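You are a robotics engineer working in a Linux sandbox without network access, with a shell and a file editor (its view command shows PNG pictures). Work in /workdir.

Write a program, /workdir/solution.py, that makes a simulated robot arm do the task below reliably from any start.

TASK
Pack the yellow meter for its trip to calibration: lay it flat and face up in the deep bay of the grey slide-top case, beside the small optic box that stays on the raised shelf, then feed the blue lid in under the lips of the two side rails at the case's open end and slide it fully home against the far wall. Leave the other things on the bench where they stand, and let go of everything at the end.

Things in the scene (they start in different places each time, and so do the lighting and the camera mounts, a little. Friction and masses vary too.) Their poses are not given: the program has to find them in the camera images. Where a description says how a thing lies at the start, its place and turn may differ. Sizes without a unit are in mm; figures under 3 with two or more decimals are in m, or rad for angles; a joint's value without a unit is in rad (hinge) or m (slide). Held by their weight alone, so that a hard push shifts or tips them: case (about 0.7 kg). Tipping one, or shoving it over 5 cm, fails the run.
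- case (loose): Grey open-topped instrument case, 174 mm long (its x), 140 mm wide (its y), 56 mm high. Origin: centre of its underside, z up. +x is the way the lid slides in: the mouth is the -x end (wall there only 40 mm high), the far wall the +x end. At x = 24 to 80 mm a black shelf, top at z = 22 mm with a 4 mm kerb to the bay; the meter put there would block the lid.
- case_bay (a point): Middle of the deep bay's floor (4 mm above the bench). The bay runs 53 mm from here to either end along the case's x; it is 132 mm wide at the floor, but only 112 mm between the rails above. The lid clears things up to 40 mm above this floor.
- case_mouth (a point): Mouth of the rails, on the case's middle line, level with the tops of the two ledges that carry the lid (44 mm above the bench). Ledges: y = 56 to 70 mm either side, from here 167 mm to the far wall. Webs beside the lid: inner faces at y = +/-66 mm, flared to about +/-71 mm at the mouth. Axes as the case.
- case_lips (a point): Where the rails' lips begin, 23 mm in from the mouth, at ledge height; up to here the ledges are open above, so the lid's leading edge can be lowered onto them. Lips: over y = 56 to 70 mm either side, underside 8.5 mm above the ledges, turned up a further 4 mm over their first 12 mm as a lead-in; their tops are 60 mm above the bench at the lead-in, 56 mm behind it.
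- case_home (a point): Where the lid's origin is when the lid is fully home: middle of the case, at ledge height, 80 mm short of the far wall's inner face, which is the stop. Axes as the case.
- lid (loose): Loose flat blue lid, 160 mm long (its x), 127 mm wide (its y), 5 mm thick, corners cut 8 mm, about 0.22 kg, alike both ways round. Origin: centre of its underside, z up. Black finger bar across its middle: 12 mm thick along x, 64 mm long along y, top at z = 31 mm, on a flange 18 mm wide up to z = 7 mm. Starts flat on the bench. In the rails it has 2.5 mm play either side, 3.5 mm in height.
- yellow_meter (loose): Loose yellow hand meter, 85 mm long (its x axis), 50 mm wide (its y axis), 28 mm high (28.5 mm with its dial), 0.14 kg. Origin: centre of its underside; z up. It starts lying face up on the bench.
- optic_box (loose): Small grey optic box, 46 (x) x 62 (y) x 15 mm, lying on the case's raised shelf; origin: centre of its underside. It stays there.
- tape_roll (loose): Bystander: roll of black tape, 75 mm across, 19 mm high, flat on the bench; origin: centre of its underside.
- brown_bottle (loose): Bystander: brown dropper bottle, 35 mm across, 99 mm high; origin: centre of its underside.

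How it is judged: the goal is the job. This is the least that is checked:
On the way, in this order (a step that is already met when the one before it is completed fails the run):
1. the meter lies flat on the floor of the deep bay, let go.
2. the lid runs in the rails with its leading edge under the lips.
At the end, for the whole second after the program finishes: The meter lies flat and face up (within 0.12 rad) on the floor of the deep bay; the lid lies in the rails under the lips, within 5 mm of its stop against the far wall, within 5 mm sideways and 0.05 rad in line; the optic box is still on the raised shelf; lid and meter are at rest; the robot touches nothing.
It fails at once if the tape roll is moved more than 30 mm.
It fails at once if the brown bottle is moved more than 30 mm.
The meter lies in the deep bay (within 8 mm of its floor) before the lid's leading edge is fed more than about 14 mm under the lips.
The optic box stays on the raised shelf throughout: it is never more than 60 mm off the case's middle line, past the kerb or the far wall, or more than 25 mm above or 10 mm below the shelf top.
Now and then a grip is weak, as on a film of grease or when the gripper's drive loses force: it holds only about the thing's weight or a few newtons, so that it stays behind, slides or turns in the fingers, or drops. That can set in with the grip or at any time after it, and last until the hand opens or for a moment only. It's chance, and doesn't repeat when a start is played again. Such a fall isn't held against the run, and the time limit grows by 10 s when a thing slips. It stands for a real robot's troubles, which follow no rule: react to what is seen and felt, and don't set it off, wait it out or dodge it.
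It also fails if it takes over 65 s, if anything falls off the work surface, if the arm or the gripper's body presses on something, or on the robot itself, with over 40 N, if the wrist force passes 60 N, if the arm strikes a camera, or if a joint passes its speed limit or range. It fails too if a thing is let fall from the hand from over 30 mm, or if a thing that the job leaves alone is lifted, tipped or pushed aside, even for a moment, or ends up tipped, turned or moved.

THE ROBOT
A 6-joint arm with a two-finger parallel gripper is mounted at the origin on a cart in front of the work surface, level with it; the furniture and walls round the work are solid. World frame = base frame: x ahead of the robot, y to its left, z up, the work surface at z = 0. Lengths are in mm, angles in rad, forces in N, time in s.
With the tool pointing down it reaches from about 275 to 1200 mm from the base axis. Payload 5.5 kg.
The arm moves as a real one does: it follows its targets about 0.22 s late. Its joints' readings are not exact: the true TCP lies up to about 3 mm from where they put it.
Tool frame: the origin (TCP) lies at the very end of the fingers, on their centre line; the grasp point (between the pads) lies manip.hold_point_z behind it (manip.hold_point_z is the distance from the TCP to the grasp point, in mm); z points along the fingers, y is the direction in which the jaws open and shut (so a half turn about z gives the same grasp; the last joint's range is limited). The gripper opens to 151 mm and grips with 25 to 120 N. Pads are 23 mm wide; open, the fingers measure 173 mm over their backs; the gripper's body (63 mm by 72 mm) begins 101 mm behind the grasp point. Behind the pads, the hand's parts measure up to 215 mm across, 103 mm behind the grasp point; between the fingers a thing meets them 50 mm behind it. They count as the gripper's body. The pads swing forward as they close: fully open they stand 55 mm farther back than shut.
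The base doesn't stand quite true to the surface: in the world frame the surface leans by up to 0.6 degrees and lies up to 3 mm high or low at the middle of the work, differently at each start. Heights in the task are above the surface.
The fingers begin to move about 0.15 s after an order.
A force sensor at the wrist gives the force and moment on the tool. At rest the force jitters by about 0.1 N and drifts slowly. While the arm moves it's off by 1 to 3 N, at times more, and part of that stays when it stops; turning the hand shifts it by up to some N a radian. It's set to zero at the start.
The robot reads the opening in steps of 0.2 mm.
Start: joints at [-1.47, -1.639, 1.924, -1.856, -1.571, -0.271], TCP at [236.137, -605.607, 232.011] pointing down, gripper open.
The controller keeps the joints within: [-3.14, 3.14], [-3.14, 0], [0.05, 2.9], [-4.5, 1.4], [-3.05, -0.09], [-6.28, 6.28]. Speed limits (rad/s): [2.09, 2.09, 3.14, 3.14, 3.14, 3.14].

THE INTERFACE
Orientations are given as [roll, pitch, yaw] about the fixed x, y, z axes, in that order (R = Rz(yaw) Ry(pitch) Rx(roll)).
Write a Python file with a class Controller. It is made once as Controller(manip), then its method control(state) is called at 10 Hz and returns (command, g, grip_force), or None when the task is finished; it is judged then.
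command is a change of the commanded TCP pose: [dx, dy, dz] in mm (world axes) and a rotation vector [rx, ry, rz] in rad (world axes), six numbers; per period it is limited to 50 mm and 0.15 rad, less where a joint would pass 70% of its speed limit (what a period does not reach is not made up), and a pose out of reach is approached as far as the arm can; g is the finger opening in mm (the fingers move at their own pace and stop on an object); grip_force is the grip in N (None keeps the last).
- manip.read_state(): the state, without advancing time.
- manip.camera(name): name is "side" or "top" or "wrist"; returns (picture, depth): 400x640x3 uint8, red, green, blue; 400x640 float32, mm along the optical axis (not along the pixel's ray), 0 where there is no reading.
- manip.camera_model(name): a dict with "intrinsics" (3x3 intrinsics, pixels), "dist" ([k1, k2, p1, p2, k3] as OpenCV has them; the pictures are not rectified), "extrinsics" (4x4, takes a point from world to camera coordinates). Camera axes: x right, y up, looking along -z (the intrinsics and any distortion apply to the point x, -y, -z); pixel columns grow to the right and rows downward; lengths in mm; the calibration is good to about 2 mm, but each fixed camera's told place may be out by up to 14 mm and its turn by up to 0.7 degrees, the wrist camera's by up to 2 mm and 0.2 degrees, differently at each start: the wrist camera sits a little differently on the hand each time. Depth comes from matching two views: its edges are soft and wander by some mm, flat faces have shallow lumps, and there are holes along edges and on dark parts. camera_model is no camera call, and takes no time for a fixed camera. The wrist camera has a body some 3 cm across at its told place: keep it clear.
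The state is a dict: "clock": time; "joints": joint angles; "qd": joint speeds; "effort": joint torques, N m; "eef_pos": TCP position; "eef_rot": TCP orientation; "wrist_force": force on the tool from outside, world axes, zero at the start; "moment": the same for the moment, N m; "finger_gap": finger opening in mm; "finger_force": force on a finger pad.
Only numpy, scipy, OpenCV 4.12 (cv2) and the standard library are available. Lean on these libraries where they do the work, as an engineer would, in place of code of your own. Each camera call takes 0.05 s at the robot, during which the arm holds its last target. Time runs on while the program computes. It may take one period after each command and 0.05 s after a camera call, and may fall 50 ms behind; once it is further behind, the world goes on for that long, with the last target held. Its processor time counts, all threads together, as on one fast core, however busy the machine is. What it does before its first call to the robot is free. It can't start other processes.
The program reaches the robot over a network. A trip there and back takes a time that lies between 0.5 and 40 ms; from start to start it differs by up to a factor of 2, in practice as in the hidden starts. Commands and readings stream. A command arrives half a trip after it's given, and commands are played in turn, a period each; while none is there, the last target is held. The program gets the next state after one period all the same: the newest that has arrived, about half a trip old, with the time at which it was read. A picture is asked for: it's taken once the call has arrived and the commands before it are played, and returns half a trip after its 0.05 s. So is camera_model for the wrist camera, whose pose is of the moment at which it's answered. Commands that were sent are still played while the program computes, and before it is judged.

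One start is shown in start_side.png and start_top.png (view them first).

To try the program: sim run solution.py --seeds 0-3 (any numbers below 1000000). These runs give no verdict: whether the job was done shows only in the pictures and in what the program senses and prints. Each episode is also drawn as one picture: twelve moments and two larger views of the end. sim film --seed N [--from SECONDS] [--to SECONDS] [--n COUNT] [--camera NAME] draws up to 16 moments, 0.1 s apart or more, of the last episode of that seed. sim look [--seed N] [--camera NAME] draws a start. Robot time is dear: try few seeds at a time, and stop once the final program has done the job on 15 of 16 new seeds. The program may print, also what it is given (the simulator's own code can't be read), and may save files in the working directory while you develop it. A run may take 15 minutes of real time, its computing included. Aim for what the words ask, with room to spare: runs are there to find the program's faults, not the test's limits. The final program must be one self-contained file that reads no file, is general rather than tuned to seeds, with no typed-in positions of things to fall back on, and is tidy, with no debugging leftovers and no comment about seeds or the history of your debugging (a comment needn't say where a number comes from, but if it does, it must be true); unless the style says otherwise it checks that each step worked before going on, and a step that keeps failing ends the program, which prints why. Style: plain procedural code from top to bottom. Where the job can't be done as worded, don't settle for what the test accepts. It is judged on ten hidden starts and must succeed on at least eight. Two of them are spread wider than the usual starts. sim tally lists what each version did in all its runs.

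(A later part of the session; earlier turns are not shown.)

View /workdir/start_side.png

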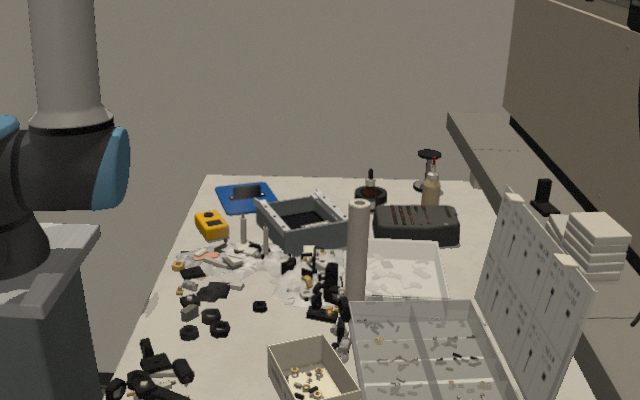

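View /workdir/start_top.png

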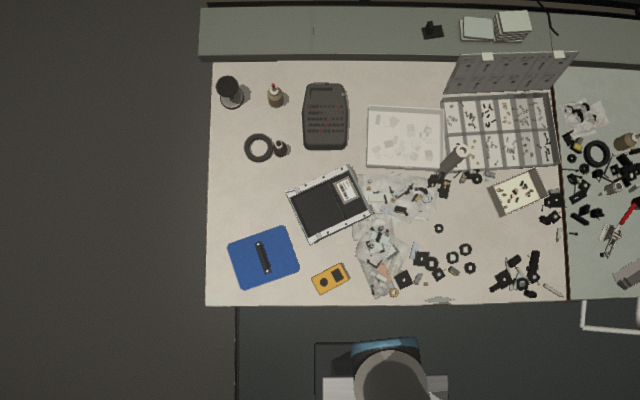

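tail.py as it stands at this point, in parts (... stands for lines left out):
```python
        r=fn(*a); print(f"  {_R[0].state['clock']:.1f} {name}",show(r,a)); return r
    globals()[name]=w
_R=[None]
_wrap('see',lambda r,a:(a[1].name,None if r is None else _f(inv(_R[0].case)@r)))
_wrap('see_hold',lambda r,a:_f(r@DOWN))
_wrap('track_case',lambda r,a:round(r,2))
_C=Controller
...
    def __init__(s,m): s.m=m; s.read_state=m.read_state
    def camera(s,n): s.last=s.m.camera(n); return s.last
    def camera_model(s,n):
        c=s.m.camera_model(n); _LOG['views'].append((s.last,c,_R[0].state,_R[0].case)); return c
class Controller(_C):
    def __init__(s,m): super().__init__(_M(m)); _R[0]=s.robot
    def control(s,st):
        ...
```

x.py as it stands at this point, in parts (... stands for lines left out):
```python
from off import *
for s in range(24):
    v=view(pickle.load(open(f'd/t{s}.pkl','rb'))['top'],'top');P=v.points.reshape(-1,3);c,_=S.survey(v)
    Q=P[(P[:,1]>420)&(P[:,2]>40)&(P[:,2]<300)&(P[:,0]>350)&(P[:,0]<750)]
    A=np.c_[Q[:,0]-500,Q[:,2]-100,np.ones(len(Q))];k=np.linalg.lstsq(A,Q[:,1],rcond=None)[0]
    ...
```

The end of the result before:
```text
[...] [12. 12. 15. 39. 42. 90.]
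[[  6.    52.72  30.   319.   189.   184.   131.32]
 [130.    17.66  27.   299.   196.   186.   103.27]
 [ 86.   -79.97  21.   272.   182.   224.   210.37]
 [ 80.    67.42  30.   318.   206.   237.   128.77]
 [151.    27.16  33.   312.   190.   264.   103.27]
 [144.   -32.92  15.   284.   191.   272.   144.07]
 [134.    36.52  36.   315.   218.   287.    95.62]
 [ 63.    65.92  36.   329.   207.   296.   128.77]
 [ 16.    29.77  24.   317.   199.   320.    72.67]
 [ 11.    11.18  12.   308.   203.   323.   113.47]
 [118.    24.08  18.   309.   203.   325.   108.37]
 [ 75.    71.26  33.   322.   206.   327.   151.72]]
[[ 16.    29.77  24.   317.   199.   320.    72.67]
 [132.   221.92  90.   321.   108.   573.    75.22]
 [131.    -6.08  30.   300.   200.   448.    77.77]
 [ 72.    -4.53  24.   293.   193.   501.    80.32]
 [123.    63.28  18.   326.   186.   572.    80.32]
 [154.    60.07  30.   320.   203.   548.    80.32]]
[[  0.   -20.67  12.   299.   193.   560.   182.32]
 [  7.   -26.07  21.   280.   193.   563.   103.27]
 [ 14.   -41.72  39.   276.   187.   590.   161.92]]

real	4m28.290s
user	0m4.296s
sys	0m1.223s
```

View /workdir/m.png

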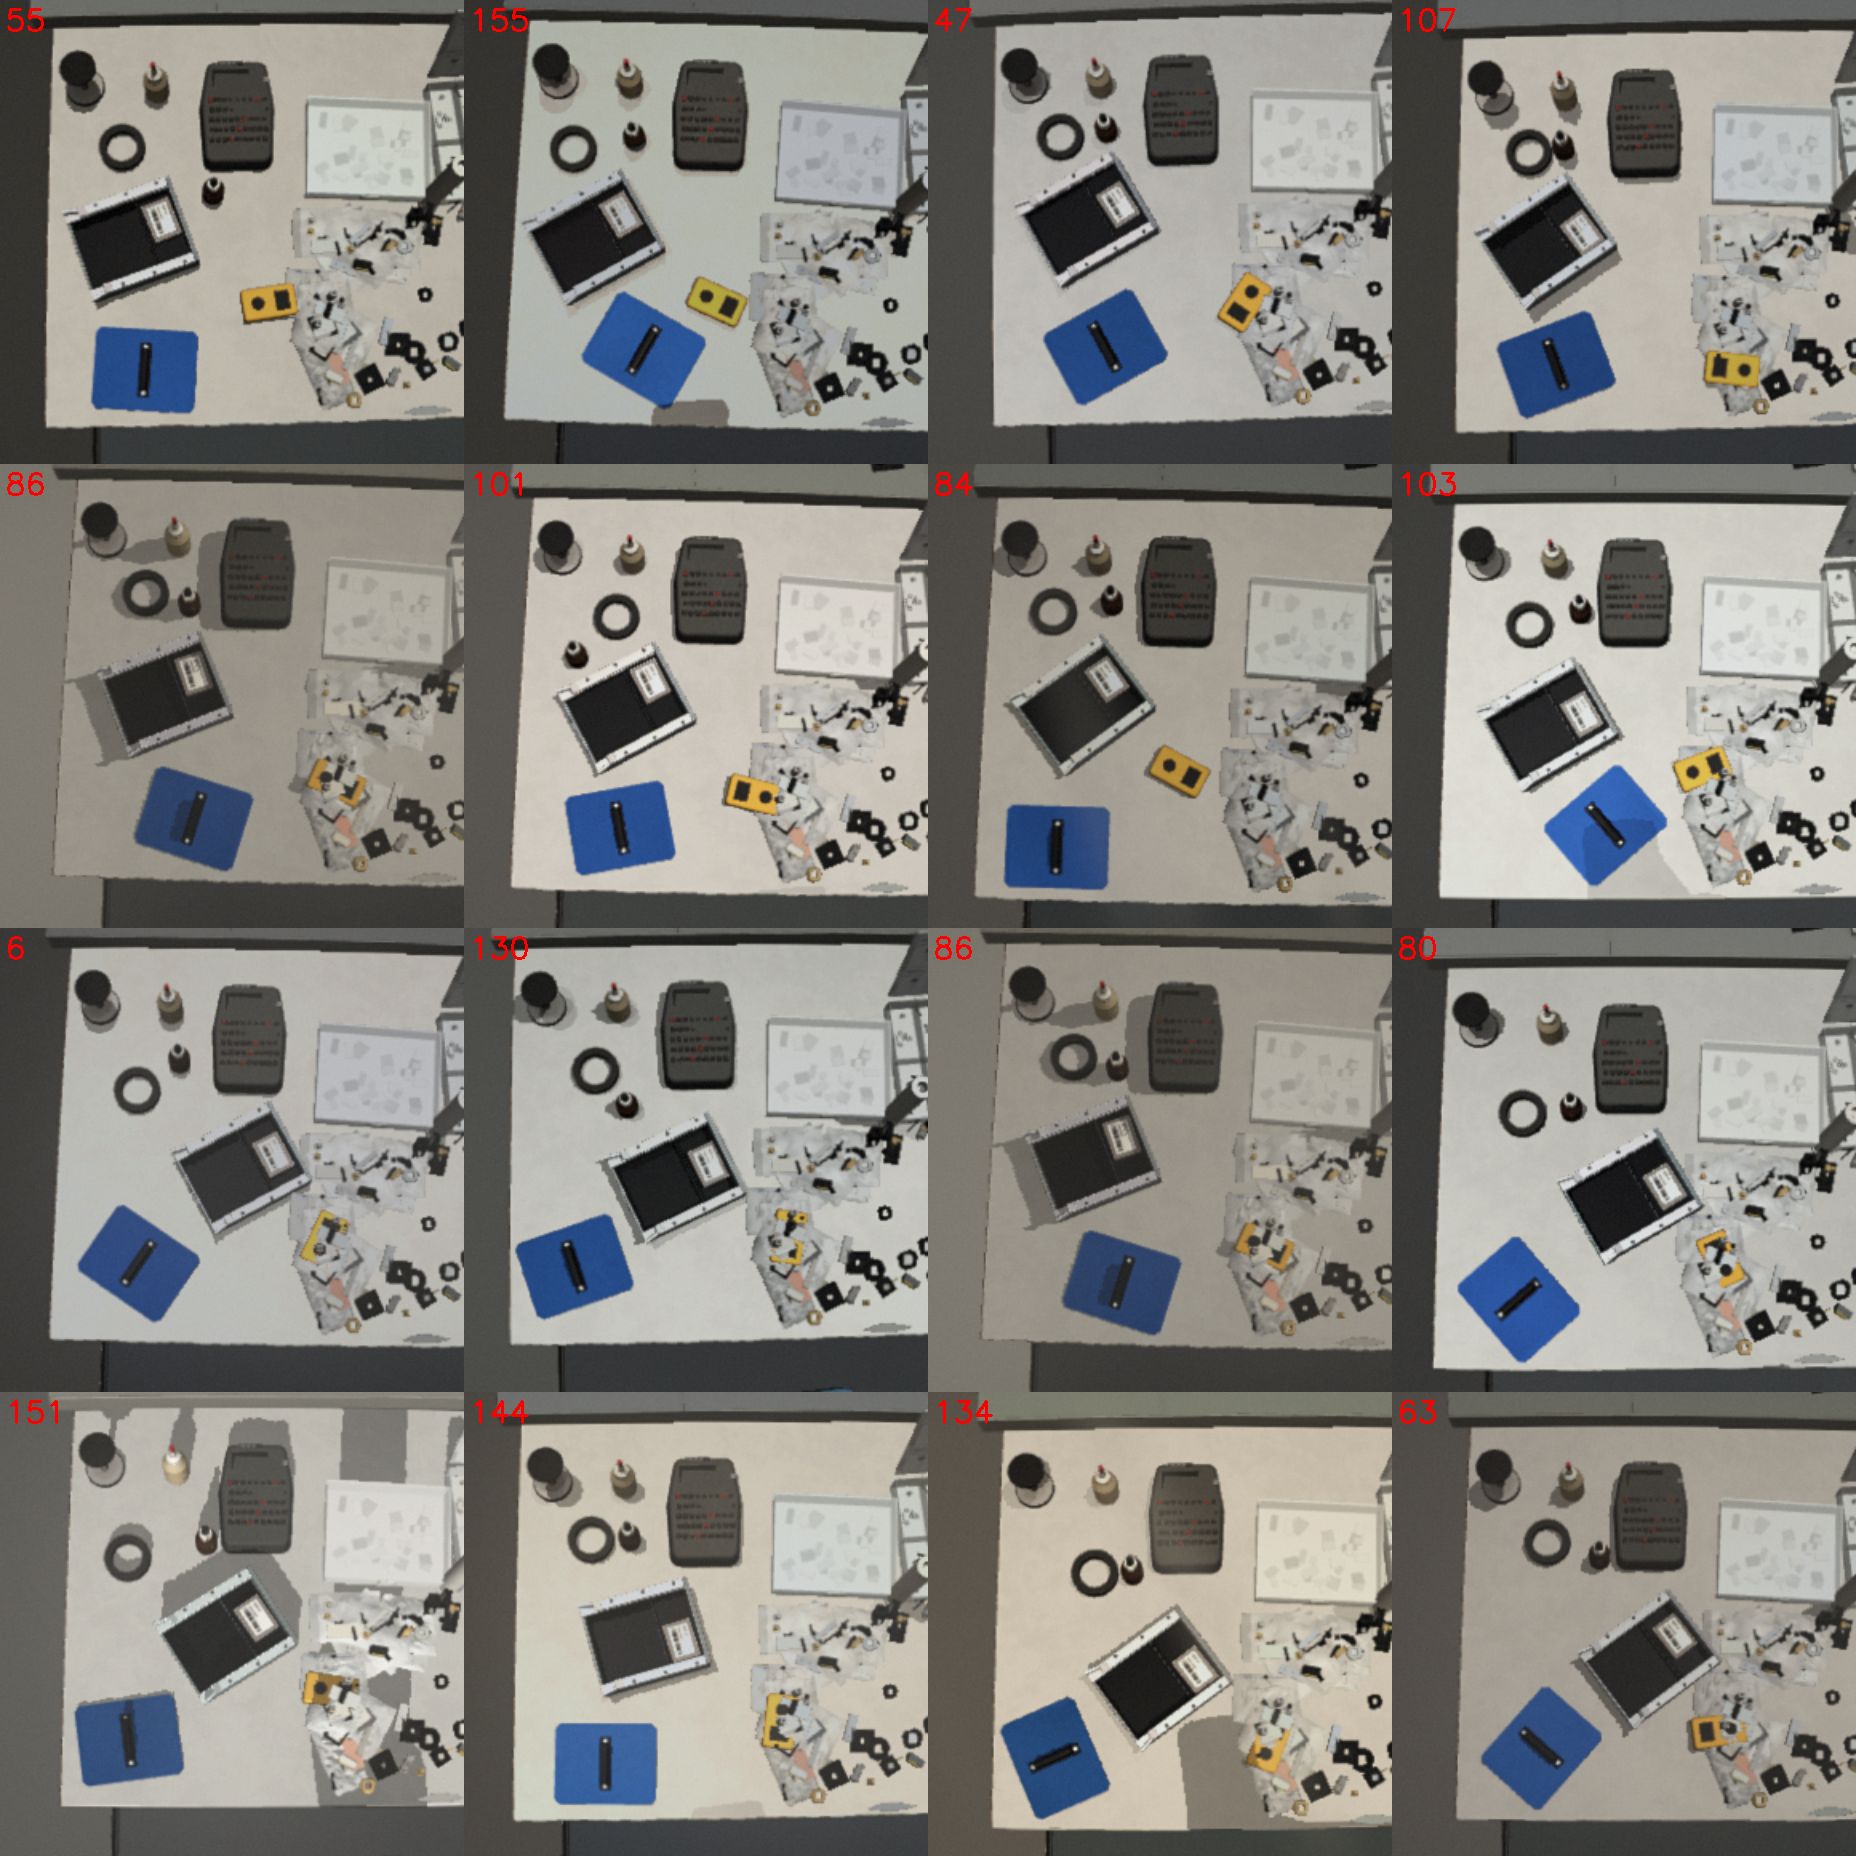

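```bash
cd /workdir; cat > x.py <<'E'
from off import *
L=pickle.load(open('d/r_d1d851.pkl','rb'));T=[]
for d in L['views'][8:10]:
    v=view(d,'wrist');cell=.6;x,y=S.grid(99,99,cell);hsv,h=S.rectify(v,d[3]@S.pose(z=56),x,y)
    value=hsv[...,2];around=cv2.morphologyEx(value,cv2.MORPH_CLOSE,np.ones((13,13)));dark=(value<.6*around)&~(abs(h)>6)
    _,_,st,ce=cv2.connectedComponentsWithStats(np.uint8(dark));k=st[:,4]*.36>6;print(np.c_[ce*cell-99,st[:,2:4]*cell,st[:,4]*.36][k])
    T.append(np.hstack([value,np.uint8(dark)*255]))
cv2.imwrite('m.png',cv2.resize(np.vstack(T),None,fx=2,fy=2))
E
python3 x.py
```

View /workdir/m.png

```text
[[    0.11    -0.04   198.6    198.6  39189.6 ]
 [  -35.84   -66.55     6.       5.4     24.48]
 [   14.14   -66.45     6.       6.      24.48]
 [    0.73   -55.66    22.8      1.2     18.  ]
 [   18.9    -55.8     10.8      0.6      6.48]
 [    2.65   -45.82     6.6      3.6     11.88]
 [   17.62   -44.89     4.8      4.8      9.72]
 [  -68.72    54.13    14.4      2.4     21.24]
 [  -36.38    54.32     6.       1.2      6.84]
 [   14.06    64.25     6.       6.      24.84]
 [  -35.99    64.43     5.4      4.8     21.6 ]
 [  -41.78    69.74    13.8      1.2     10.8 ]
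 [  -24.      69.6     10.2      0.6      6.12]
 [   16.47    69.82     9.       1.2      8.64]]
[[    0.06     0.03   198.6    198.6  39210.12]
 [   16.69   -65.46     6.6      6.6     27.72]
 [   33.62   -54.28    27.       1.8     31.32]
 [   19.29   -40.63     8.4      6.      18.72]
 [  -31.72   -29.9      4.2      6.      12.96]
 [   15.34    65.53     3.6      6.6     14.4 ]
 [  -33.55    65.84     5.4      5.4     23.76]
 [  -17.73    71.02    19.2      1.8     16.92]]
```

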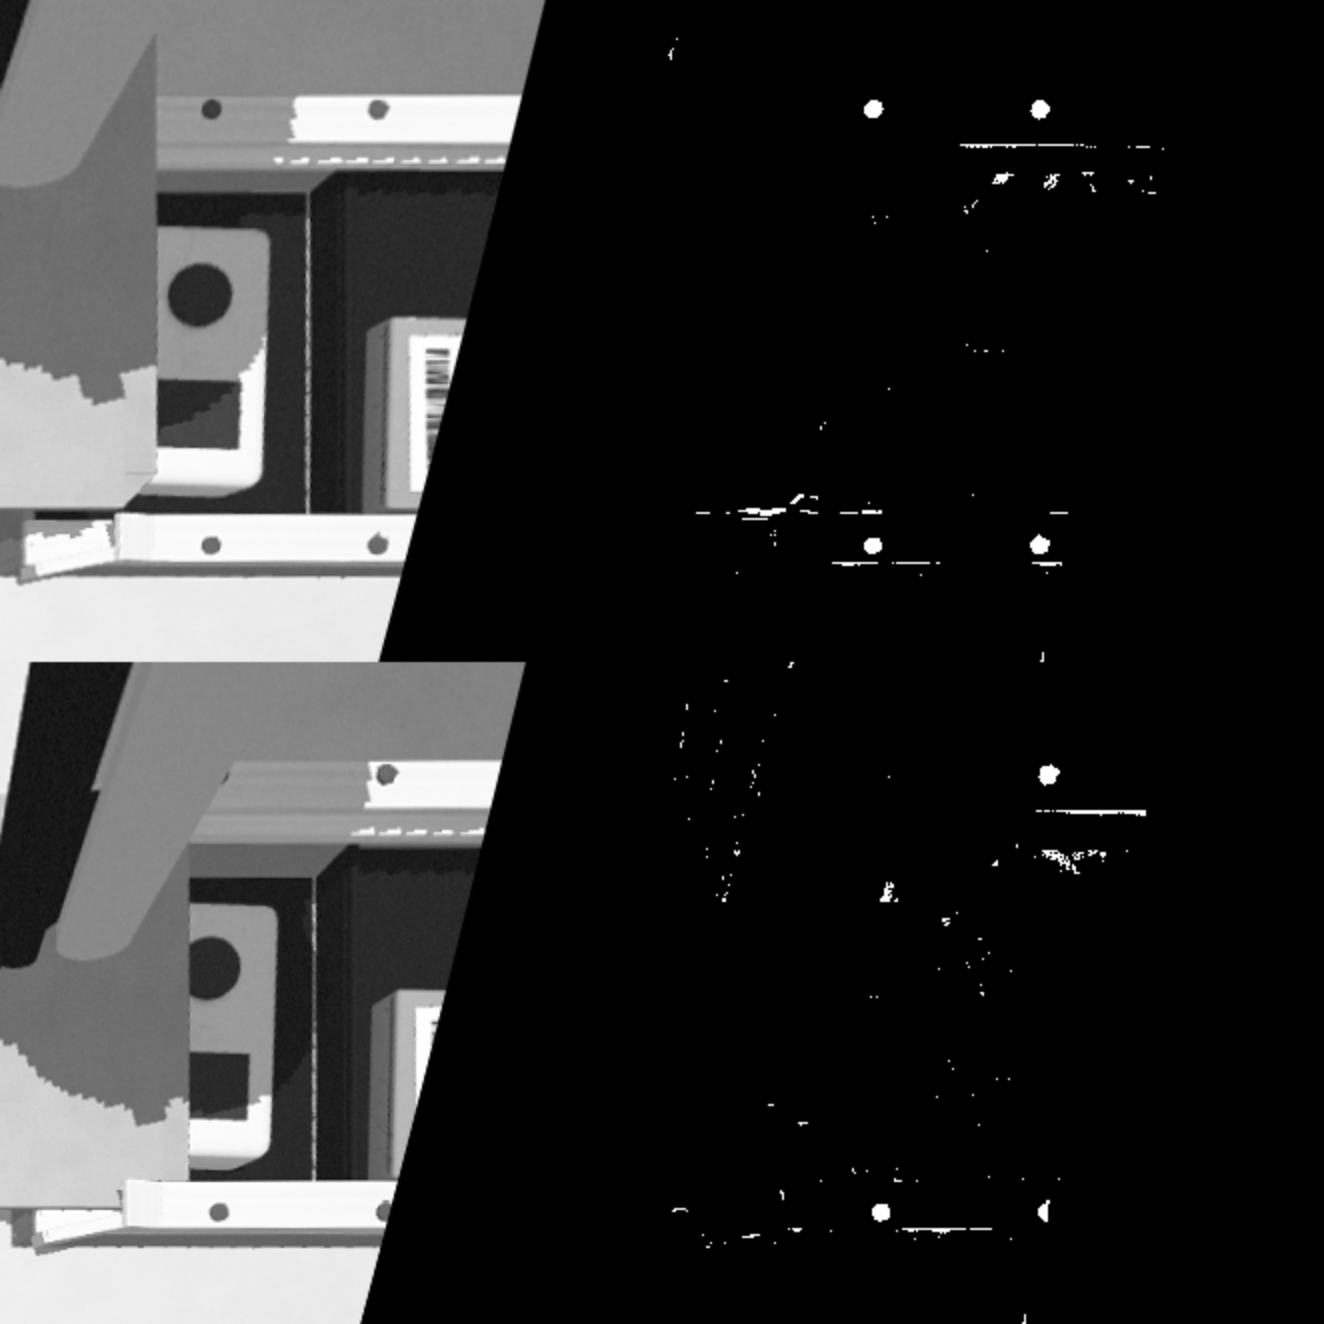

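```bash
cd /workdir; cat > ed.py <<'E'
s=open('solution.py').read()
def rep(a,b):
    global s
    assert s.count(a)==1,(s.count(a),a); s=s.replace(a,b)
rep(s[s.index("# Where the lid's origin goes"):s.index("class Setback")],'''# The lid's way in: places of its leading edge (its nose) in the case's frame.
ENTRY_X = -71.0       # over the open part of the ledges
ENGAGED_X = -30.0     # well under the lips, and level
BALANCED_X = 18.0     # far enough in for the lid to lie on the ledges unheld
HOME_X = 80.0
FEED_Z = LEDGE_Z + 1.5
MAX_PITCH = np.radians(35)    # nose down at the entry, if a wall is in the way of the tail
MAX_CASE_SHIFT = 40.0         # the case may be slid this far if that isn't enough

# The hand.
OPEN, GRIP_FORCE = 151.0, 30.0
LINK, FINGER, KNUCKLE, PAD = 80.0, 11.0, 32.0, 23.0    # swing radius, thicknesses, pad width
DOWN = np.diag([1.0, -1.0, -1.0, 1.0])

METER = SimpleNamespace(
    name="meter", height=28.0, width=50.0, hsv=((14, 125, 35), (36, 255, 255)),
    corners=np.array([[x, y, 14.0] for x in (-42.5, 42.5) for y in (-25, 25)]))
LID = SimpleNamespace(
    name="lid", height=5.0, width=12.0, hsv=((98, 95, 20), (122, 255, 255)),
    corners=np.array([[i * x, j * y, 0.0] for x, y in ((80, 55.5), (72, 63.5))
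                      for i in (-1, 1) for j in (-1, 1)]))


''')
s=s.replace('METER.size[2]','METER.height').replace('LID.size[2]','LID.height')
rep('''def transform(frame''','''def turned(rotation_vector):
    frame = np.eye(4)
    frame[:3, :3] = Rotation.from_rotvec(rotation_vector).as_matrix()
    return frame


def transform(frame''')
rep(s[s.index("def frame_on"):s.index("def tilt(")],'''def frame_on(origin, normal):
    """A frame at origin with its z axis along normal, turned as little as need be."""
    return pose(*origin) @ turned(Rotation.align_vectors([normal], [[0, 0, 1]])[0].as_rotvec())


''')
rep('''def fit_plane(points, tolerance):
    """Frame on the roughly upward plane that holds most of the points, or None."""''','''def fit_plane(points, tolerance, facing=(0, 0, 1)):
    """Frame on the plane that holds most of the points and faces roughly that way, or None."""''')
rep("abs(normals[:, 2]) > 0.68","abs(normals @ facing) > 0.68")
rep("np.sign(normal[2])","np.sign(normal @ facing)")
rep('''        turned = np.dstack(template(c * x + s * y, c * y - s * x)).astype(np.float32)
        scores = cv2.matchTemplate(layers, turned, cv2.TM_CCORR)''','''        pattern = np.dstack(template(c * x + s * y, c * y - s * x)).astype(np.float32)
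        scores = cv2.matchTemplate(layers, pattern, cv2.TM_CCORR)''')
rep('''"""From the top camera: the case's rough pose, and the places of things taller than it."""''','''"""From the top camera: the case's rough pose, a frame on the wall nearest to it
    (z pointing away from the wall), and the places of other things taller than the case."""''')
rep("(high - low) / 2, 4.0))","(high - low) / 2 + 40, 4.0))")
rep('''    return at_height(level @ pose(*found), 0.0), points[points[:, 2] > bench_z + 68, :2]
''','''    case = at_height(level @ pose(*found), 0.0)

    high_up = view.points[(view.points[..., 2] > 250) & (view.points[..., 0] > 275)]
    away = (case[:3, 3] - high_up) * [1, 1, 0]
    distance = norm(away, axis=1)
    nearest = np.argsort(distance)[:1000]
    facing = np.median(away[nearest] / distance[nearest, None], axis=0)
    wall = fit_plane(high_up[distance < distance[nearest].max() + 100], 6.0, facing)
    if wall is None:
        raise Failure("can't make out the walls round the bench")
    tall = (points[:, 2] > bench_z + 68) & (transform(inv(wall), points)[:, 2] > 30)
    return case, wall, points[tall, :2]


def see_wall(view, wall):
    """The wall's frame, moved to where this view shows it."""
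    points = view.points[::3, ::3]
    offsets = transform(inv(wall), points[points[..., 2] > 10])[:, 2]
    offsets = offsets[abs(offsets) < 35]
    if len(offsets) < 200 or np.ptp(np.percentile(offsets, [20, 80])) > 6:
        return wall
    return wall @ pose(z=np.median(offsets))
''')
rep("(area > 13) & (area < 35) & (sides.min(1) > 4) &","(area > 17) & (area < 35) & (sides.min(1) > 4.5) &")
rep("def match_screws","def match_screws")
s=s[:s.index("# ---------------------------------------------------------------- motion")]
s+='''# ---------------------------------------------------------------- motion

def tool_pose(robot):
    tool = pose(*robot.state["eef_pos"])
    tool[:3, :3] = Rotation.from_euler("xyz", robot.state["eef_rot"]).as_matrix()
    return tool


def force(robot):
    """Force on the tool since it was last at rest and free."""
    return robot.state["wrist_force"] - robot.free_force


def difference(goal, start):
    turn = Rotation.from_matrix(goal[:3, :3] @ start[:3, :3].T).as_rotvec()
    return goal[:3, 3] - start[:3, 3], turn


def wall_room(robot, tool, opening, load=()):
    """Least distance to the wall of the camera, wrist, knuckles and load (tool-frame points)."""
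    knuckles = [[x, y * (opening / 2 + KNUCKLE), -100] for x in (-20, 20) for y in (-1, 1)]
    points = np.array([robot.lens, [0, 0, -280], [0, 0, -430], *knuckles, *load])
    distances = transform(inv(robot.wall) @ tool, points)[:, 2]
    distances[:3] -= (20, 50, 55)
    return distances.min()


def room_at(robot, tool):
    """Wall room that the hand, as it is now, would have at tool."""
    load = transform(robot.hold, robot.part.corners) if robot.part else ()
    return wall_room(robot, tool, max(robot.opening, robot.state["finger_gap"]), load)


def off_wall(robot, tool, room):
    """tool, moved away from the wall if it has less than room."""
    return pose(*robot.wall[:3, 2] * max(room - room_at(robot, tool), 0)) @ tool


def command(robot, target):
    """One period: send the target, then check that what is held is still there."""
    shift, turn = difference(target, robot.target)
    shift *= 49 / max(norm(shift), 49)
    robot.target = pose(*robot.target[:3, 3] + shift - target[:3, 3]) @ target
    yield np.concatenate([shift, turn]), robot.opening, GRIP_FORCE
    if robot.part and robot.state["finger_gap"] < robot.part.width - 7:
        name, robot.part = robot.part.name, None
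        raise Setback(f"the {name} slipped out of the fingers")


def ease(distance, angle, speed):
    """Share of the way done after each period, easing in and out; speed is the peak."""
    steps = int(np.ceil(1.5 * max(distance / speed, angle / 1.45) / PERIOD)) or 1
    u = np.arange(1, steps + 1) / steps
    return u * u * (3 - 2 * u)


def guard(robot, limit):
    """If the tool has run into something, take the load off and report it."""
    push = force(robot)
    if norm(push) > limit:
        yield from command(robot, pose(*push / norm(push)) @ tool_pose(robot))
        yield from wait(robot, 4)
        raise Setback(f"the hand met {norm(push):.0f} N")


def wait(robot, periods):
    for _ in range(periods):
        yield from command(robot, robot.target)


def move(robot, goal, speed=470.0, limit=18.0):
    """Go straight to goal, swerving only where turning would swing something at the wall."""
    start = robot.target
    shift, turn = difference(goal, start)
    first, last = (min(room_at(robot, tool), 20) for tool in (start, goal))
    for share in ease(norm(shift), norm(turn), speed):
        target = pose(*start[:3, 3] + share * shift) @ turned(share * turn) @ pose(*-start[:3, 3]) @ start
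        if norm(turn) > 0.1 and share < 1:
            target = off_wall(robot, target, first + share * (last - first))
        yield from command(robot, target)
        yield from guard(robot, limit)


def settle(robot, tolerance=0.8, limit=18.0):
    """Wait for the arm to catch up with its target, and for free fingers to arrive."""
    for _ in range(12):
        shift, turn = difference(robot.target, tool_pose(robot))
        fingers = robot.opening == 0 or abs(robot.state["finger_gap"] - robot.opening) < 10
        if norm(shift) + 150 * norm(turn) < tolerance and fingers:
            return
        yield from wait(robot, 1)
        yield from guard(robot, limit)


def creep(robot, direction, distance, touch):
    """Go on in small steps until something pushes back, for distance at most."""
    start = robot.state["wrist_force"]
    for _ in range(round(distance / 0.6)):
        yield from command(robot, pose(*direction * 0.6) @ robot.target)
        if (start - robot.state["wrist_force"]) @ direction > touch:
            yield from command(robot, tool_pose(robot))
            return


def look(robot):
    """A wrist picture, taken at rest."""
    yield from settle(robot)
    view = take_view(robot, "wrist")
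    robot.state = robot.manip.read_state()
    robot.wall = see_wall(view, robot.wall)
    return view


def look_from_above(robot, place, height):
    """Picture from above a place, between the open fingers."""
    if robot.target[2, 3] < 80:
        yield from move(robot, at_height(robot.target, 90), 300, limit=45)
    robot.opening = OPEN
    yield from move(robot, off_wall(robot, pose(place[0], place[1], height) @ robot.heading, 20))
    view = yield from look(robot)
    robot.free_force = robot.state["wrist_force"]
    return view


def tool_for(goal, hold, heading):
    """Tool pose that puts a part, held at hold, at goal: the way round nearer heading."""
    tools = [goal @ pose(yaw=yaw) @ inv(hold) for yaw in (0, np.pi)]
    return max(tools, key=lambda tool: tool[:3, 0] @ heading[:3, 0])


# ---------------------------------------------------------------- finding and handling

def find_case(robot, guess):
    """Measure the case from above, and choose the hand's heading: jaws along the rails."""
    headings = [pose(yaw=skew(guess) + side) @ DOWN for side in (np.pi / 2, -np.pi / 2)]
    robot.heading = max(headings, key=lambda heading: heading[:2, 0] @ guess[:2, 3])
    for height in (135, 190):
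        view = yield from look_from_above(robot, guess[:2, 3], height)
        bench = see_bench(view)
        x, y, _ = transform(inv(bench), guess[:3, 3])
        level = bench @ pose(x, y, 0, np.arctan2(guess[1, 0], guess[0, 0]))
        for way_round in (level, level @ pose(yaw=np.pi)):
            case = see_case(view, way_round, 45)
            if case is not None and has_far_wall(view, case):
                return case
    raise Failure("can't find the case")


def track_case(robot, view):
    """Update the case's pose if it shows in the view; returns how far it has moved."""
    case = see_case(view, robot.case, 24)
    if case is None:
        return 0.0
    moved, robot.case = norm(case[:2, 3] - robot.case[:2, 3]), case
    return moved


def find_part(robot, part, places):
    """Measure the part from above, trying each place where it may be."""
    for place in places:
        height = 110
        for _ in range(4):
            view = yield from look_from_above(robot, place, height)
            found = see(view, part)
            if found is not None and norm(found[:2, 3] - place[:2]) < 60 and height < 200:
                track_case(robot, view)
                return found
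            blobs = colour_blobs(view, part, 25)
            if blobs and len(blobs[0]) > 200 and norm(blobs[0].mean(0)[:2] - place[:2]) > 25:
                place, height = blobs[0].mean(0), 110
            elif height < 300:
                height = 170 if found is not None or blobs and height < 170 else 320
            else:
                break
    raise Failure(f"can't find the {part.name} lying face up")


def clear_grasp(robot, grasp, opening):
    """The grasp either way round, and leaning less if need be, so that the hand clears the
    wall. Leaning less, it is raised to keep the finger tips off the sloping thing."""
    lean = Rotation.align_vectors([[0, 0, -1]], [grasp[:3, 2]])[0].as_rotvec()
    pivot = pose(*transform(grasp, np.array([0, 0, -10.0])))
    for share in (0.0, 0.5, 1.0):
        rise = (opening / 2 + FINGER) * np.sin(share * norm(lean))
        tool = pose(z=rise) @ pivot @ turned(share * lean) @ inv(pivot) @ grasp
        tool = tool_for(tool, np.eye(4), robot.heading)
        for way_round in (tool, tool @ pose(yaw=np.pi)):
            if min(wall_room(robot, way_round @ pose(z=z), opening) for z in (0, -70)) > 6:
                return way_round
    raise Failure("the wall leaves the hand no room to grip")


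def grip(robot, tool, opening, width):
    """Come down along the tool's axis to the pose tool, and close on something of that width."""
    robot.opening = opening
    above = tool @ pose(z=-70)
    if room_at(robot, above) < 10:
        yield from settle(robot, 6.0)
    yield from move(robot, above)
    yield from settle(robot, 6.0)
    yield from move(robot, tool, 160, limit=12)
    yield from settle(robot, 1.5, limit=12)
    robot.opening = 0.0
    for _ in range(12):
        gap = robot.state["finger_gap"]
        yield from wait(robot, 1)
        if gap < opening - 3 and abs(robot.state["finger_gap"] - gap) < 0.3:
            break
    if not -6 < robot.state["finger_gap"] - width < 8:
        raise Setback(f"the fingers stopped at {robot.state['finger_gap']:.0f} mm, not {width:.0f}")


def let_go(robot, margin):
    robot.part = None
    robot.opening = min(robot.state["finger_gap"] + margin, OPEN)
    yield from wait(robot, 4)


def check_hold(robot):
    """Look at how the part sits in the hand, and at the case; returns how far that has moved."""
    view = yield from look(robot)
    found = see(view, robot.part)
    if found is None:
        raise Setback(f"can't see the {robot.part.name} in the hand")
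    robot.hold = inv(tool_pose(robot)) @ found
    return track_case(robot, view)


def pick_up(robot, part, found, grasp, opening):
    """Grip the part, lift it a little, and check that it has come along."""
    tool = clear_grasp(robot, grasp, opening)
    yield from grip(robot, tool, opening, part.width)
    robot.part, robot.hold, robot.picked = part, inv(tool) @ found, (found, tool)
    expected = robot.hold
    lean = tilt(inv(grasp) @ tool)
    yield from move(robot, pose(z=14 + 80 * np.sin(lean)) @ tool, 80, limit=30)
    yield from check_hold(robot)
    if robot.hold[2, 3] - expected[2, 3] > 4 or tilt(robot.hold @ DOWN) > 0.12:
        raise Setback(f"the {part.name} slid in the fingers as it was lifted")
    robot.free_force = robot.state["wrist_force"]


def carry(robot, goal, heading):
    """Take the held part to above goal, over the case and any tall thing near the way."""
    now = robot.target @ robot.hold
    way = np.linspace(now[:2, 3], goal[:2, 3], 8)
    reach = norm(robot.part.corners[0]) + 35
    tall = (norm(robot.tall[:, None] - way, axis=2) < reach).sum() > 3
    floor = robot.case[2, 3] + (115 if tall else 76)
    rise, over = (max(floor - transform(frame, robot.part.corners * [1, 1, 0])[:, 2].min(), 0)
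                  for frame in (now, goal))
    yield from move(robot, pose(z=rise) @ robot.target, 250, limit=25)
    yield from move(robot, tool_for(pose(z=over) @ goal, robot.hold, heading), 330)


def set_down(robot, goal):
    """Lower the held part to goal, feel for the touch, and let go."""
    down = tool_for(goal, robot.hold, robot.target)
    yield from move(robot, at_height(down, robot.target[2, 3]), 150)
    yield from move(robot, pose(z=2.0) @ down, 130, limit=10)
    yield from settle(robot, limit=10)
    yield from creep(robot, np.array([0, 0, -1.0]), 4.0, 1.0)
    yield from let_go(robot, 13)


def recover(robot, setback):
    """After a setback: put whatever is held back where it was taken from, and let go."""
    print("setback:", setback)
    for _ in range(2):
        try:
            if robot.part and robot.picked:
                place, tool = robot.picked
                if norm(robot.target[:2, 3] - tool[:2, 3]) > 5:
                    yield from carry(robot, place, tool)
                    yield from check_hold(robot)
                yield from set_down(robot, place)
            else:
                yield from let_go(robot, 14)
            return
        except Setback as another:
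            print("setback:", another)
    if robot.part:
        raise Failure(f"can't put the {robot.part.name} back")
    yield from let_go(robot, 14)


# ---------------------------------------------------------------- the meter

def meter_in_bay(robot, meter):
    local = inv(robot.case) @ meter
    x, y, z = local[:3, 3]
    return abs(x - BAY_X) < 32 and abs(y) < 45 and abs(z - FLOOR_Z) < 3 and tilt(local) < 0.08


def meter_grasp(robot, meter):
    """Tool pose and opening for gripping the meter across its width, clear of the case."""
    tips = 7.0 - LINK + np.sqrt(LINK ** 2 - (METER.width / 2) ** 2)
    choices = []
    for opening in (72.0, 62.0):
        for along in (0.0, -10.0, 10.0, -20.0, 20.0):
            backs = [[along + u, side * (opening / 2 + FINGER), 10.0]
                     for u in (-PAD / 2, 0, PAD / 2) for side in (-1, 1)]
            x, y, _ = transform(inv(robot.case) @ meter, np.array(backs)).T
            outside = np.maximum(abs(x) - 87, abs(y) - 75)
            inside = np.minimum(53 - abs(x - BAY_X), 56 - abs(y))
            choices.append((min(np.maximum(outside, inside).min(), 7.0), along, opening))
    _, along, opening = max(choices, key=lambda choice: choice[0])
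    return meter @ pose(along, 0, tips) @ DOWN, opening


def pack_meter(robot, places):
    in_bay = pose(BAY_X, 0, FLOOR_Z, np.pi / 2)
    meter = yield from find_part(robot, METER, places)
    for _ in range(TRIES):
        try:
            yield from pick_up(robot, METER, meter, *meter_grasp(robot, meter))
            yield from carry(robot, robot.case @ in_bay, robot.heading)
            yield from check_hold(robot)
            yield from set_down(robot, robot.case @ in_bay)
        except Setback as setback:
            yield from recover(robot, setback)
        meter = yield from find_part(robot, METER, [robot.target[:3, 3]])
        if meter_in_bay(robot, meter):
            return
    raise Failure(f"the meter isn't flat in the bay after {TRIES} tries")


# ---------------------------------------------------------------- room for the lid

LID_GRASP = pose(z=12.0, yaw=np.pi / 2) @ DOWN    # finger tips just above the bar's flange


def lid_on_way(case, nose, pitch):
    """The lid's pose with its nose at that place, having entered with that pitch."""
    left = np.clip((ENGAGED_X - 3 - nose) / (ENGAGED_X - 3 - ENTRY_X), 0, 1)
    return case @ pose(nose, 0, FEED_Z) @ turned([0, pitch * left, 0]) @ pose(-80)


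def entry_room(robot, case, pitch):
    """Least room between the wall and the lid or the hand on the lid's way in."""
    hold = inv(LID_GRASP)
    return min(wall_room(robot, tool_for(lid_on_way(case, nose, pitch), hold, robot.heading),
                         LID.width, transform(hold, LID.corners))
               for nose in np.linspace(ENTRY_X, ENGAGED_X, 6))


def entry_pitch(robot):
    """The least pitch at which the lid's tail clears the wall well, or else the most."""
    pitches = np.linspace(0, MAX_PITCH, 8)
    return next((pitch for pitch in pitches if entry_room(robot, robot.case, pitch) > 8), MAX_PITCH)


def distance_from_case(case, points):
    x, y, _ = transform(inv(case), points).T
    return np.hypot(np.maximum(abs(x) - 87, 0), np.maximum(abs(y) - 73, 0))


def plan_slide(robot, origin, things):
    """The nearest pose of the case with room for the lid that keeps clear of the things."""
    corners = np.array([[x, y, 0.0] for x in (-87, 87) for y in (-70, 70)])
    plans = []
    for yaw in np.radians(np.arange(-24, 25, 3)):
        case = robot.case @ pose(yaw=yaw)
        lack = max(7 - entry_room(robot, case, MAX_PITCH), 0)
        away = transform(inv(case), robot.wall[:3, 2] + case[:3, 3])
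        for slant in np.radians(np.arange(-45, 46, 15)):
            x, y, _ = transform(pose(yaw=slant), away) * lack / np.cos(slant)
            goal = case @ pose(x, y)
            if norm(goal[:2, 3] - origin) < MAX_CASE_SHIFT:
                travel = norm(transform(inv(robot.case) @ goal, corners) - corners, axis=1).max()
                plans.append((travel, goal))
    keep = np.minimum(distance_from_case(robot.case, things), 10) - 1
    for _, goal in sorted(plans, key=lambda plan: plan[0]):
        half_way = (robot.case + goal) / 2
        if all((distance_from_case(case, things) > keep).all() for case in (half_way, goal)):
            return goal
    raise Failure("the case stands too near the wall for the lid to go in, and can't be slid clear")


def make_room(robot):
    """If the wall leaves no room to feed the lid in, slide the case a little by its far wall."""
    origin = robot.case[:2, 3]
    for _ in range(TRIES):
        if entry_room(robot, robot.case, MAX_PITCH) > 4:
            return
        view = yield from look_from_above(robot, robot.case[:3, 3] + 90 * robot.heading[:3, 0], 280)
        things = cv2.medianBlur(np.nan_to_num(view.points), 5)[::2, ::2].reshape(-1, 3)
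        height = transform(inv(robot.case), things)[:, 2]
        distance = distance_from_case(robot.case, things)
        things = things[(height > 12) & (height < 150) & (distance > 7) & (distance < 90)
                        & (transform(inv(robot.wall), things)[:, 2] > 15)]
        goal = plan_slide(robot, origin, things)
        print(f"no room for the lid: sliding the case {norm(goal[:2, 3] - robot.case[:2, 3]):.0f} mm"
              f" and turning it {skew(inv(robot.case) @ goal):.2f} rad")
        local = transform(inv(robot.case), things)[:, :2]
        along = max((0, -20, 20, -38, 38), key=lambda y: norm(local - [105, y], axis=1).min(initial=30))
        try:
            tool = clear_grasp(robot, robot.case @ pose(83.5, along, 44, np.pi / 2) @ DOWN, 20.0)
            yield from grip(robot, tool, 20.0, 7.0)
            yield from move(robot, pose(z=0.4) @ goal @ inv(robot.case) @ tool, 50, limit=35)
            yield from settle(robot, 2.0, limit=35)
            yield from let_go(robot, 14)
        except Setback as setback:
            yield from recover(robot, setback)
        robot.case = yield from find_case(robot, goal)
    raise Failure("can't slide the case clear of the wall")


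# ---------------------------------------------------------------- the lid

def nose_in_rails(robot, lid):
    """The place of the lid's nose along the case if it is under the lips, else None."""
    local = inv(robot.case) @ lid
    x, y, z = max(transform(local, np.array([[80.0, 0, 0], [-80.0, 0, 0]])), key=lambda end: end[0])
    between = abs(y) < 7 and abs(skew(local)) < 0.15 and abs(z - LEDGE_Z - 2) < 6
    return x if between and x > MOUTH_X + 23 else None


def feed(robot, start, end, pitch, speed):
    """Move the held lid's nose from start to end, giving way sideways and in height."""
    def tool_at(nose):
        return tool_for(lid_on_way(robot.case, nose, pitch), robot.hold, robot.target)

    axes = robot.case[:3, :3]
    give = np.zeros(3)
    yield from move(robot, tool_at(start), 40)
    for share in ease(abs(end - start), 3 * pitch, speed):
        push = force(robot) @ axes
        excess = push - np.clip(push, -2.0, 2.0)
        give[1:] += np.clip(0.06 * excess[1:], -0.4, 0.4)
        yield from command(robot, pose(*axes @ give) @ tool_at(start + share * (end - start)))
        yield from guard(robot, 20.0)
        if end > start and push[0] < -4.5:
            yield from command(robot, tool_pose(robot))
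            raise Setback("the lid sticks in the rails")


def enter_rails(robot):
    """Carry the held lid to the mouth, lower its nose, and feed it under the lips."""
    pitch = entry_pitch(robot)
    yield from carry(robot, lid_on_way(robot.case, ENTRY_X, pitch), robot.heading)
    for _ in range(2):
        yield from check_hold(robot)
        robot.free_force = robot.state["wrist_force"]
        entry = tool_for(lid_on_way(robot.case, ENTRY_X, pitch), robot.hold, robot.heading)
        try:
            yield from move(robot, pose(z=20) @ entry, 200)
            yield from move(robot, entry, 50, limit=10)
            yield from settle(robot, limit=10)
            yield from feed(robot, ENTRY_X, ENGAGED_X, pitch, 50)
            moved = yield from check_hold(robot)
            if moved > 8 or nose_in_rails(robot, tool_pose(robot) @ robot.hold) is None:
                raise Setback("the lid missed the rails")
            return
        except Setback as setback:
            if robot.part is None:
                raise
            print("setback:", setback)
            nose = nose_in_rails(robot, robot.target @ robot.hold)
            if nose is not None:
                yield from feed(robot, nose, ENTRY_X, pitch, 60)
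            yield from move(robot, pose(z=30) @ entry, 100, limit=35)
    raise Setback("the lid won't go in as it is held")


def push_home(robot, nose):
    """With the fingers loose round the bar, push the lid along the ledges to the far wall."""
    along = robot.case[:3, 0]
    yield from let_go(robot, 6)
    robot.free_force = robot.state["wrist_force"]
    yield from move(robot, pose(*along * (HOME_X - nose)) @ robot.target, 80, limit=12)
    yield from settle(robot, 1.5, limit=12)
    yield from creep(robot, along, 6.0, 2.0)
    yield from move(robot, pose(*along * -2) @ robot.target, 40, limit=35)
    yield from let_go(robot, 16)


def close_lid(robot, places):
    lid = yield from find_part(robot, LID, places)
    nose = None
    for _ in range(TRIES):
        try:
            if nose is None:
                yield from pick_up(robot, LID, lid, lid @ LID_GRASP, 32.0)
                yield from enter_rails(robot)
                nose = ENGAGED_X
            else:
                tool = clear_grasp(robot, lid @ LID_GRASP, 32.0)
                yield from grip(robot, tool, 32.0, LID.width)
                robot.part, robot.hold = LID, inv(tool) @ tool @ inv(LID_GRASP)
                yield from move(robot, pose(z=1) @ tool, 20, limit=30)
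            robot.picked = None    # from here on the rails carry the lid if it is let go
            if nose < BALANCED_X:
                yield from feed(robot, nose, BALANCED_X, 0.0, 70)
                yield from settle(robot, 2.0)
            yield from push_home(robot, max(nose, BALANCED_X))
        except Setback as setback:
            yield from recover(robot, setback)
        lid = yield from find_part(robot, LID, [robot.target[:3, 3]])
        nose = nose_in_rails(robot, lid)
        if nose is not None and nose > HOME_X - 2:
            return
    raise Failure(f"the lid isn't home after {TRIES} tries")


# ---------------------------------------------------------------- the job

def job(robot):
    robot.target = tool_pose(robot)
    robot.lens = inv(robot.manip.camera_model("wrist")["extrinsics"] @ robot.target)[:3, 3]
    try:
        view = take_view(robot, "top")
        rough_case, robot.wall, robot.tall = survey(view)
        meter_places, lid_places = ([np.median(blob, axis=0) for blob in colour_blobs(view, part, 7)]
                                    for part in (METER, LID))
        robot.case = yield from find_case(robot, rough_case)
        yield from pack_meter(robot, meter_places)
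        yield from make_room(robot)
        yield from close_lid(robot, lid_places)
        print("done: the meter is in the bay and the lid is home")
    except (Failure, Setback) as reason:
        print("giving up:", reason)


class Controller:
    def __init__(self, manip):
        self.robot = SimpleNamespace(
            manip=manip, state=None, rays={},
            lens=None,                    # the wrist camera's place in the tool frame
            heading=None,                 # the tool's usual orientation
            target=None, opening=OPEN,    # what was last commanded
            free_force=np.zeros(3),       # wrist force when last at rest and free
            part=None, hold=None,         # what the hand holds, and its pose in the tool frame
            picked=None,                  # its pose and the tool's when it was picked up
            case=None, wall=None,         # their poses
            tall=None)                    # places of things taller than the case
        self.commands = job(self.robot)

    def control(self, state):
        self.robot.state = state
        return next(self.commands, None)
'''
s=s.replace("inv(tool) @ tool @ inv(LID_GRASP)","inv(LID_GRASP)")
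open('solution.py','w').write(s)
E
python3 ed.py
python3 - <<'E'
s=open('/workdir/tail.py').read()
s=s.replace("_wrap('see_hold',lambda r,a:_f(r@DOWN))","_wrap('entry_pitch',lambda r,a:(round(np.degrees(r)),round(entry_room(a[0],a[0].case,0),1),round(entry_room(a[0],a[0].case,r),1)))")
s=s.replace("_f(inv(_R[0].case)@r)))","_f(inv(_R[0].case)@r),None if r is None or not _R[0].part else _f(inv(tool_pose(_R[0]))@r@DOWN)))")
s=s.replace("c=s.m.camera_model(n); _LOG","c=s.m.camera_model(n)\n        if hasattr(s,'last'): _LOG").replace("_R[0].case)); return c","_R[0].case))\n        return c")
open('/workdir/tail.py','w').write(s)
E
cat > x.py <<'E'
from off import *
for s in range(24):
    v=view(pickle.load(open(f'd/t{s}.pkl','rb'))['top'],'top');c,w,t=tm(S.survey,v);print(s,f(c),w[:3,3],w[:3,2]*100,len(t))
E
OMP_NUM_THREADS=1 python3 x.py
```

```text
    survey 0.222 0 [621.48 233.17   0.     0.     0.   -75.  ] [573.32 475.82 688.33] [ -0.87 -99.99  -0.64] 10534
    survey 0.228 1 [565.33 237.72   0.     0.     0.   -52.5 ] [532.79 491.42 659.74] [  -0.02 -100.     -0.88] 13288
    survey 0.215 2 [597.45 190.54   0.     0.     0.   -75.  ] [551.47 476.14 689.55] [ -0.26 -99.99  -1.03] 9715
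    survey 0.217 3 [589.41 172.95   0.     0.     0.   -60.  ] [540.22 472.2  676.63] [   0.18 -100.      0.5 ] 11470
    survey 0.221 4 [589.46 173.07   0.     0.     0.   -75.  ] [551.57 484.5  651.04] [ -1.08 -99.99   0.13] 13394
    survey 0.22 5 [593.49 203.36   0.     0.     0.   -67.5 ] [550.25 473.95 679.97] [ -0.95 -99.99  -0.92] 11531
    survey 0.218 6 [605.47 153.36   0.     0.     0.   -60.  ] [546.97 479.39 662.02] [   0.58 -100.      0.5 ] 10644
    survey 0.217 7 [593.53 240.76   0.     0.     0.   -67.5 ] [551.24 472.68 658.13] [  0.72 -99.99  -0.93] 11499
    survey 0.219 8 [589.53 174.59   0.     0.     0.   -52.5 ] [541.91 472.5  683.66] [  -0.44 -100.      0.19] 11338
    survey 0.223 9 [521.47  94.75   0.     0.     0.   -52.5 ] [511.65 488.23 688.96] [  -0.51 -100.      0.53] 9360
    survey 0.229 10 [613.56 207.9    0.     0.     0.   -75.  ] [568.61 474.88 676.84] [ -0.33 -99.99  -1.37] 11564
    survey 0.216 11 [581.45 201.5    0.     0.     0.   -75.  ] [532.82 481.49 660.61] [   0.12 -100.      0.21] 14233
    survey 0.231 12 [537.51  78.29   0.     0.     0.   -52.5 ] [511.99 489.04 670.29] [  -0.82 -100.     -0.03] 11575
    survey 0.219 13 [581.55 192.8    0.     0.     0.   -67.5 ] [544.79 483.65 667.86] [  -0.43 -100.     -0.61] 10100
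    survey 0.222 14 [633.48 285.91   0.     0.     0.   -52.5 ] [584.79 497.46 650.87] [   0.73 -100.      0.65] 11710
    survey 0.211 15 [577.36 177.33   0.     0.     0.   -75.  ] [534.21 478.33 656.7 ] [  0.12 -99.99  -1.15] 11865
    survey 0.22 16 [573.48 167.18   0.     0.     0.   -67.5 ] [524.62 476.22 684.28] [ -0.16 -99.99   1.14] 12282
    survey 0.223 17 [589.44 153.86   0.     0.     0.   -67.5 ] [533.16 483.17 659.8 ] [ -0.22 -99.99  -1.05] 13792
    survey 0.225 18 [601.28 172.35   0.     0.     0.   -75.  ] [544.64 484.57 673.98] [  -0.16 -100.     -0.97] 10621
    survey 0.233 19 [593.43 181.79   0.     0.     0.   -60.  ] [546.23 490.31 665.33] [  0.7  -99.99  -0.85] 10034
    survey 0.238 20 [569.32 156.16   0.     0.     0.   -60.  ] [529.02 477.34 677.96] [  0.47 -99.99   1.58] 11381
    survey 0.234 21 [621.46 177.23   0.     0.     0.   -75.  ] [573.45 490.77 675.49] [  -0.23 -100.     -0.23] 9136
    survey 0.232 22 [569.51 154.75   0.     0.     0.   -60.  ] [533.15 477.35 688.27] [  -0.69 -100.      0.18] 11411
    survey 0.234 23 [573.37 164.32   0.     0.     0.   -75.  ] [530.   474.26 670.84] [ -1.29 -99.99   0.47] 11135
```

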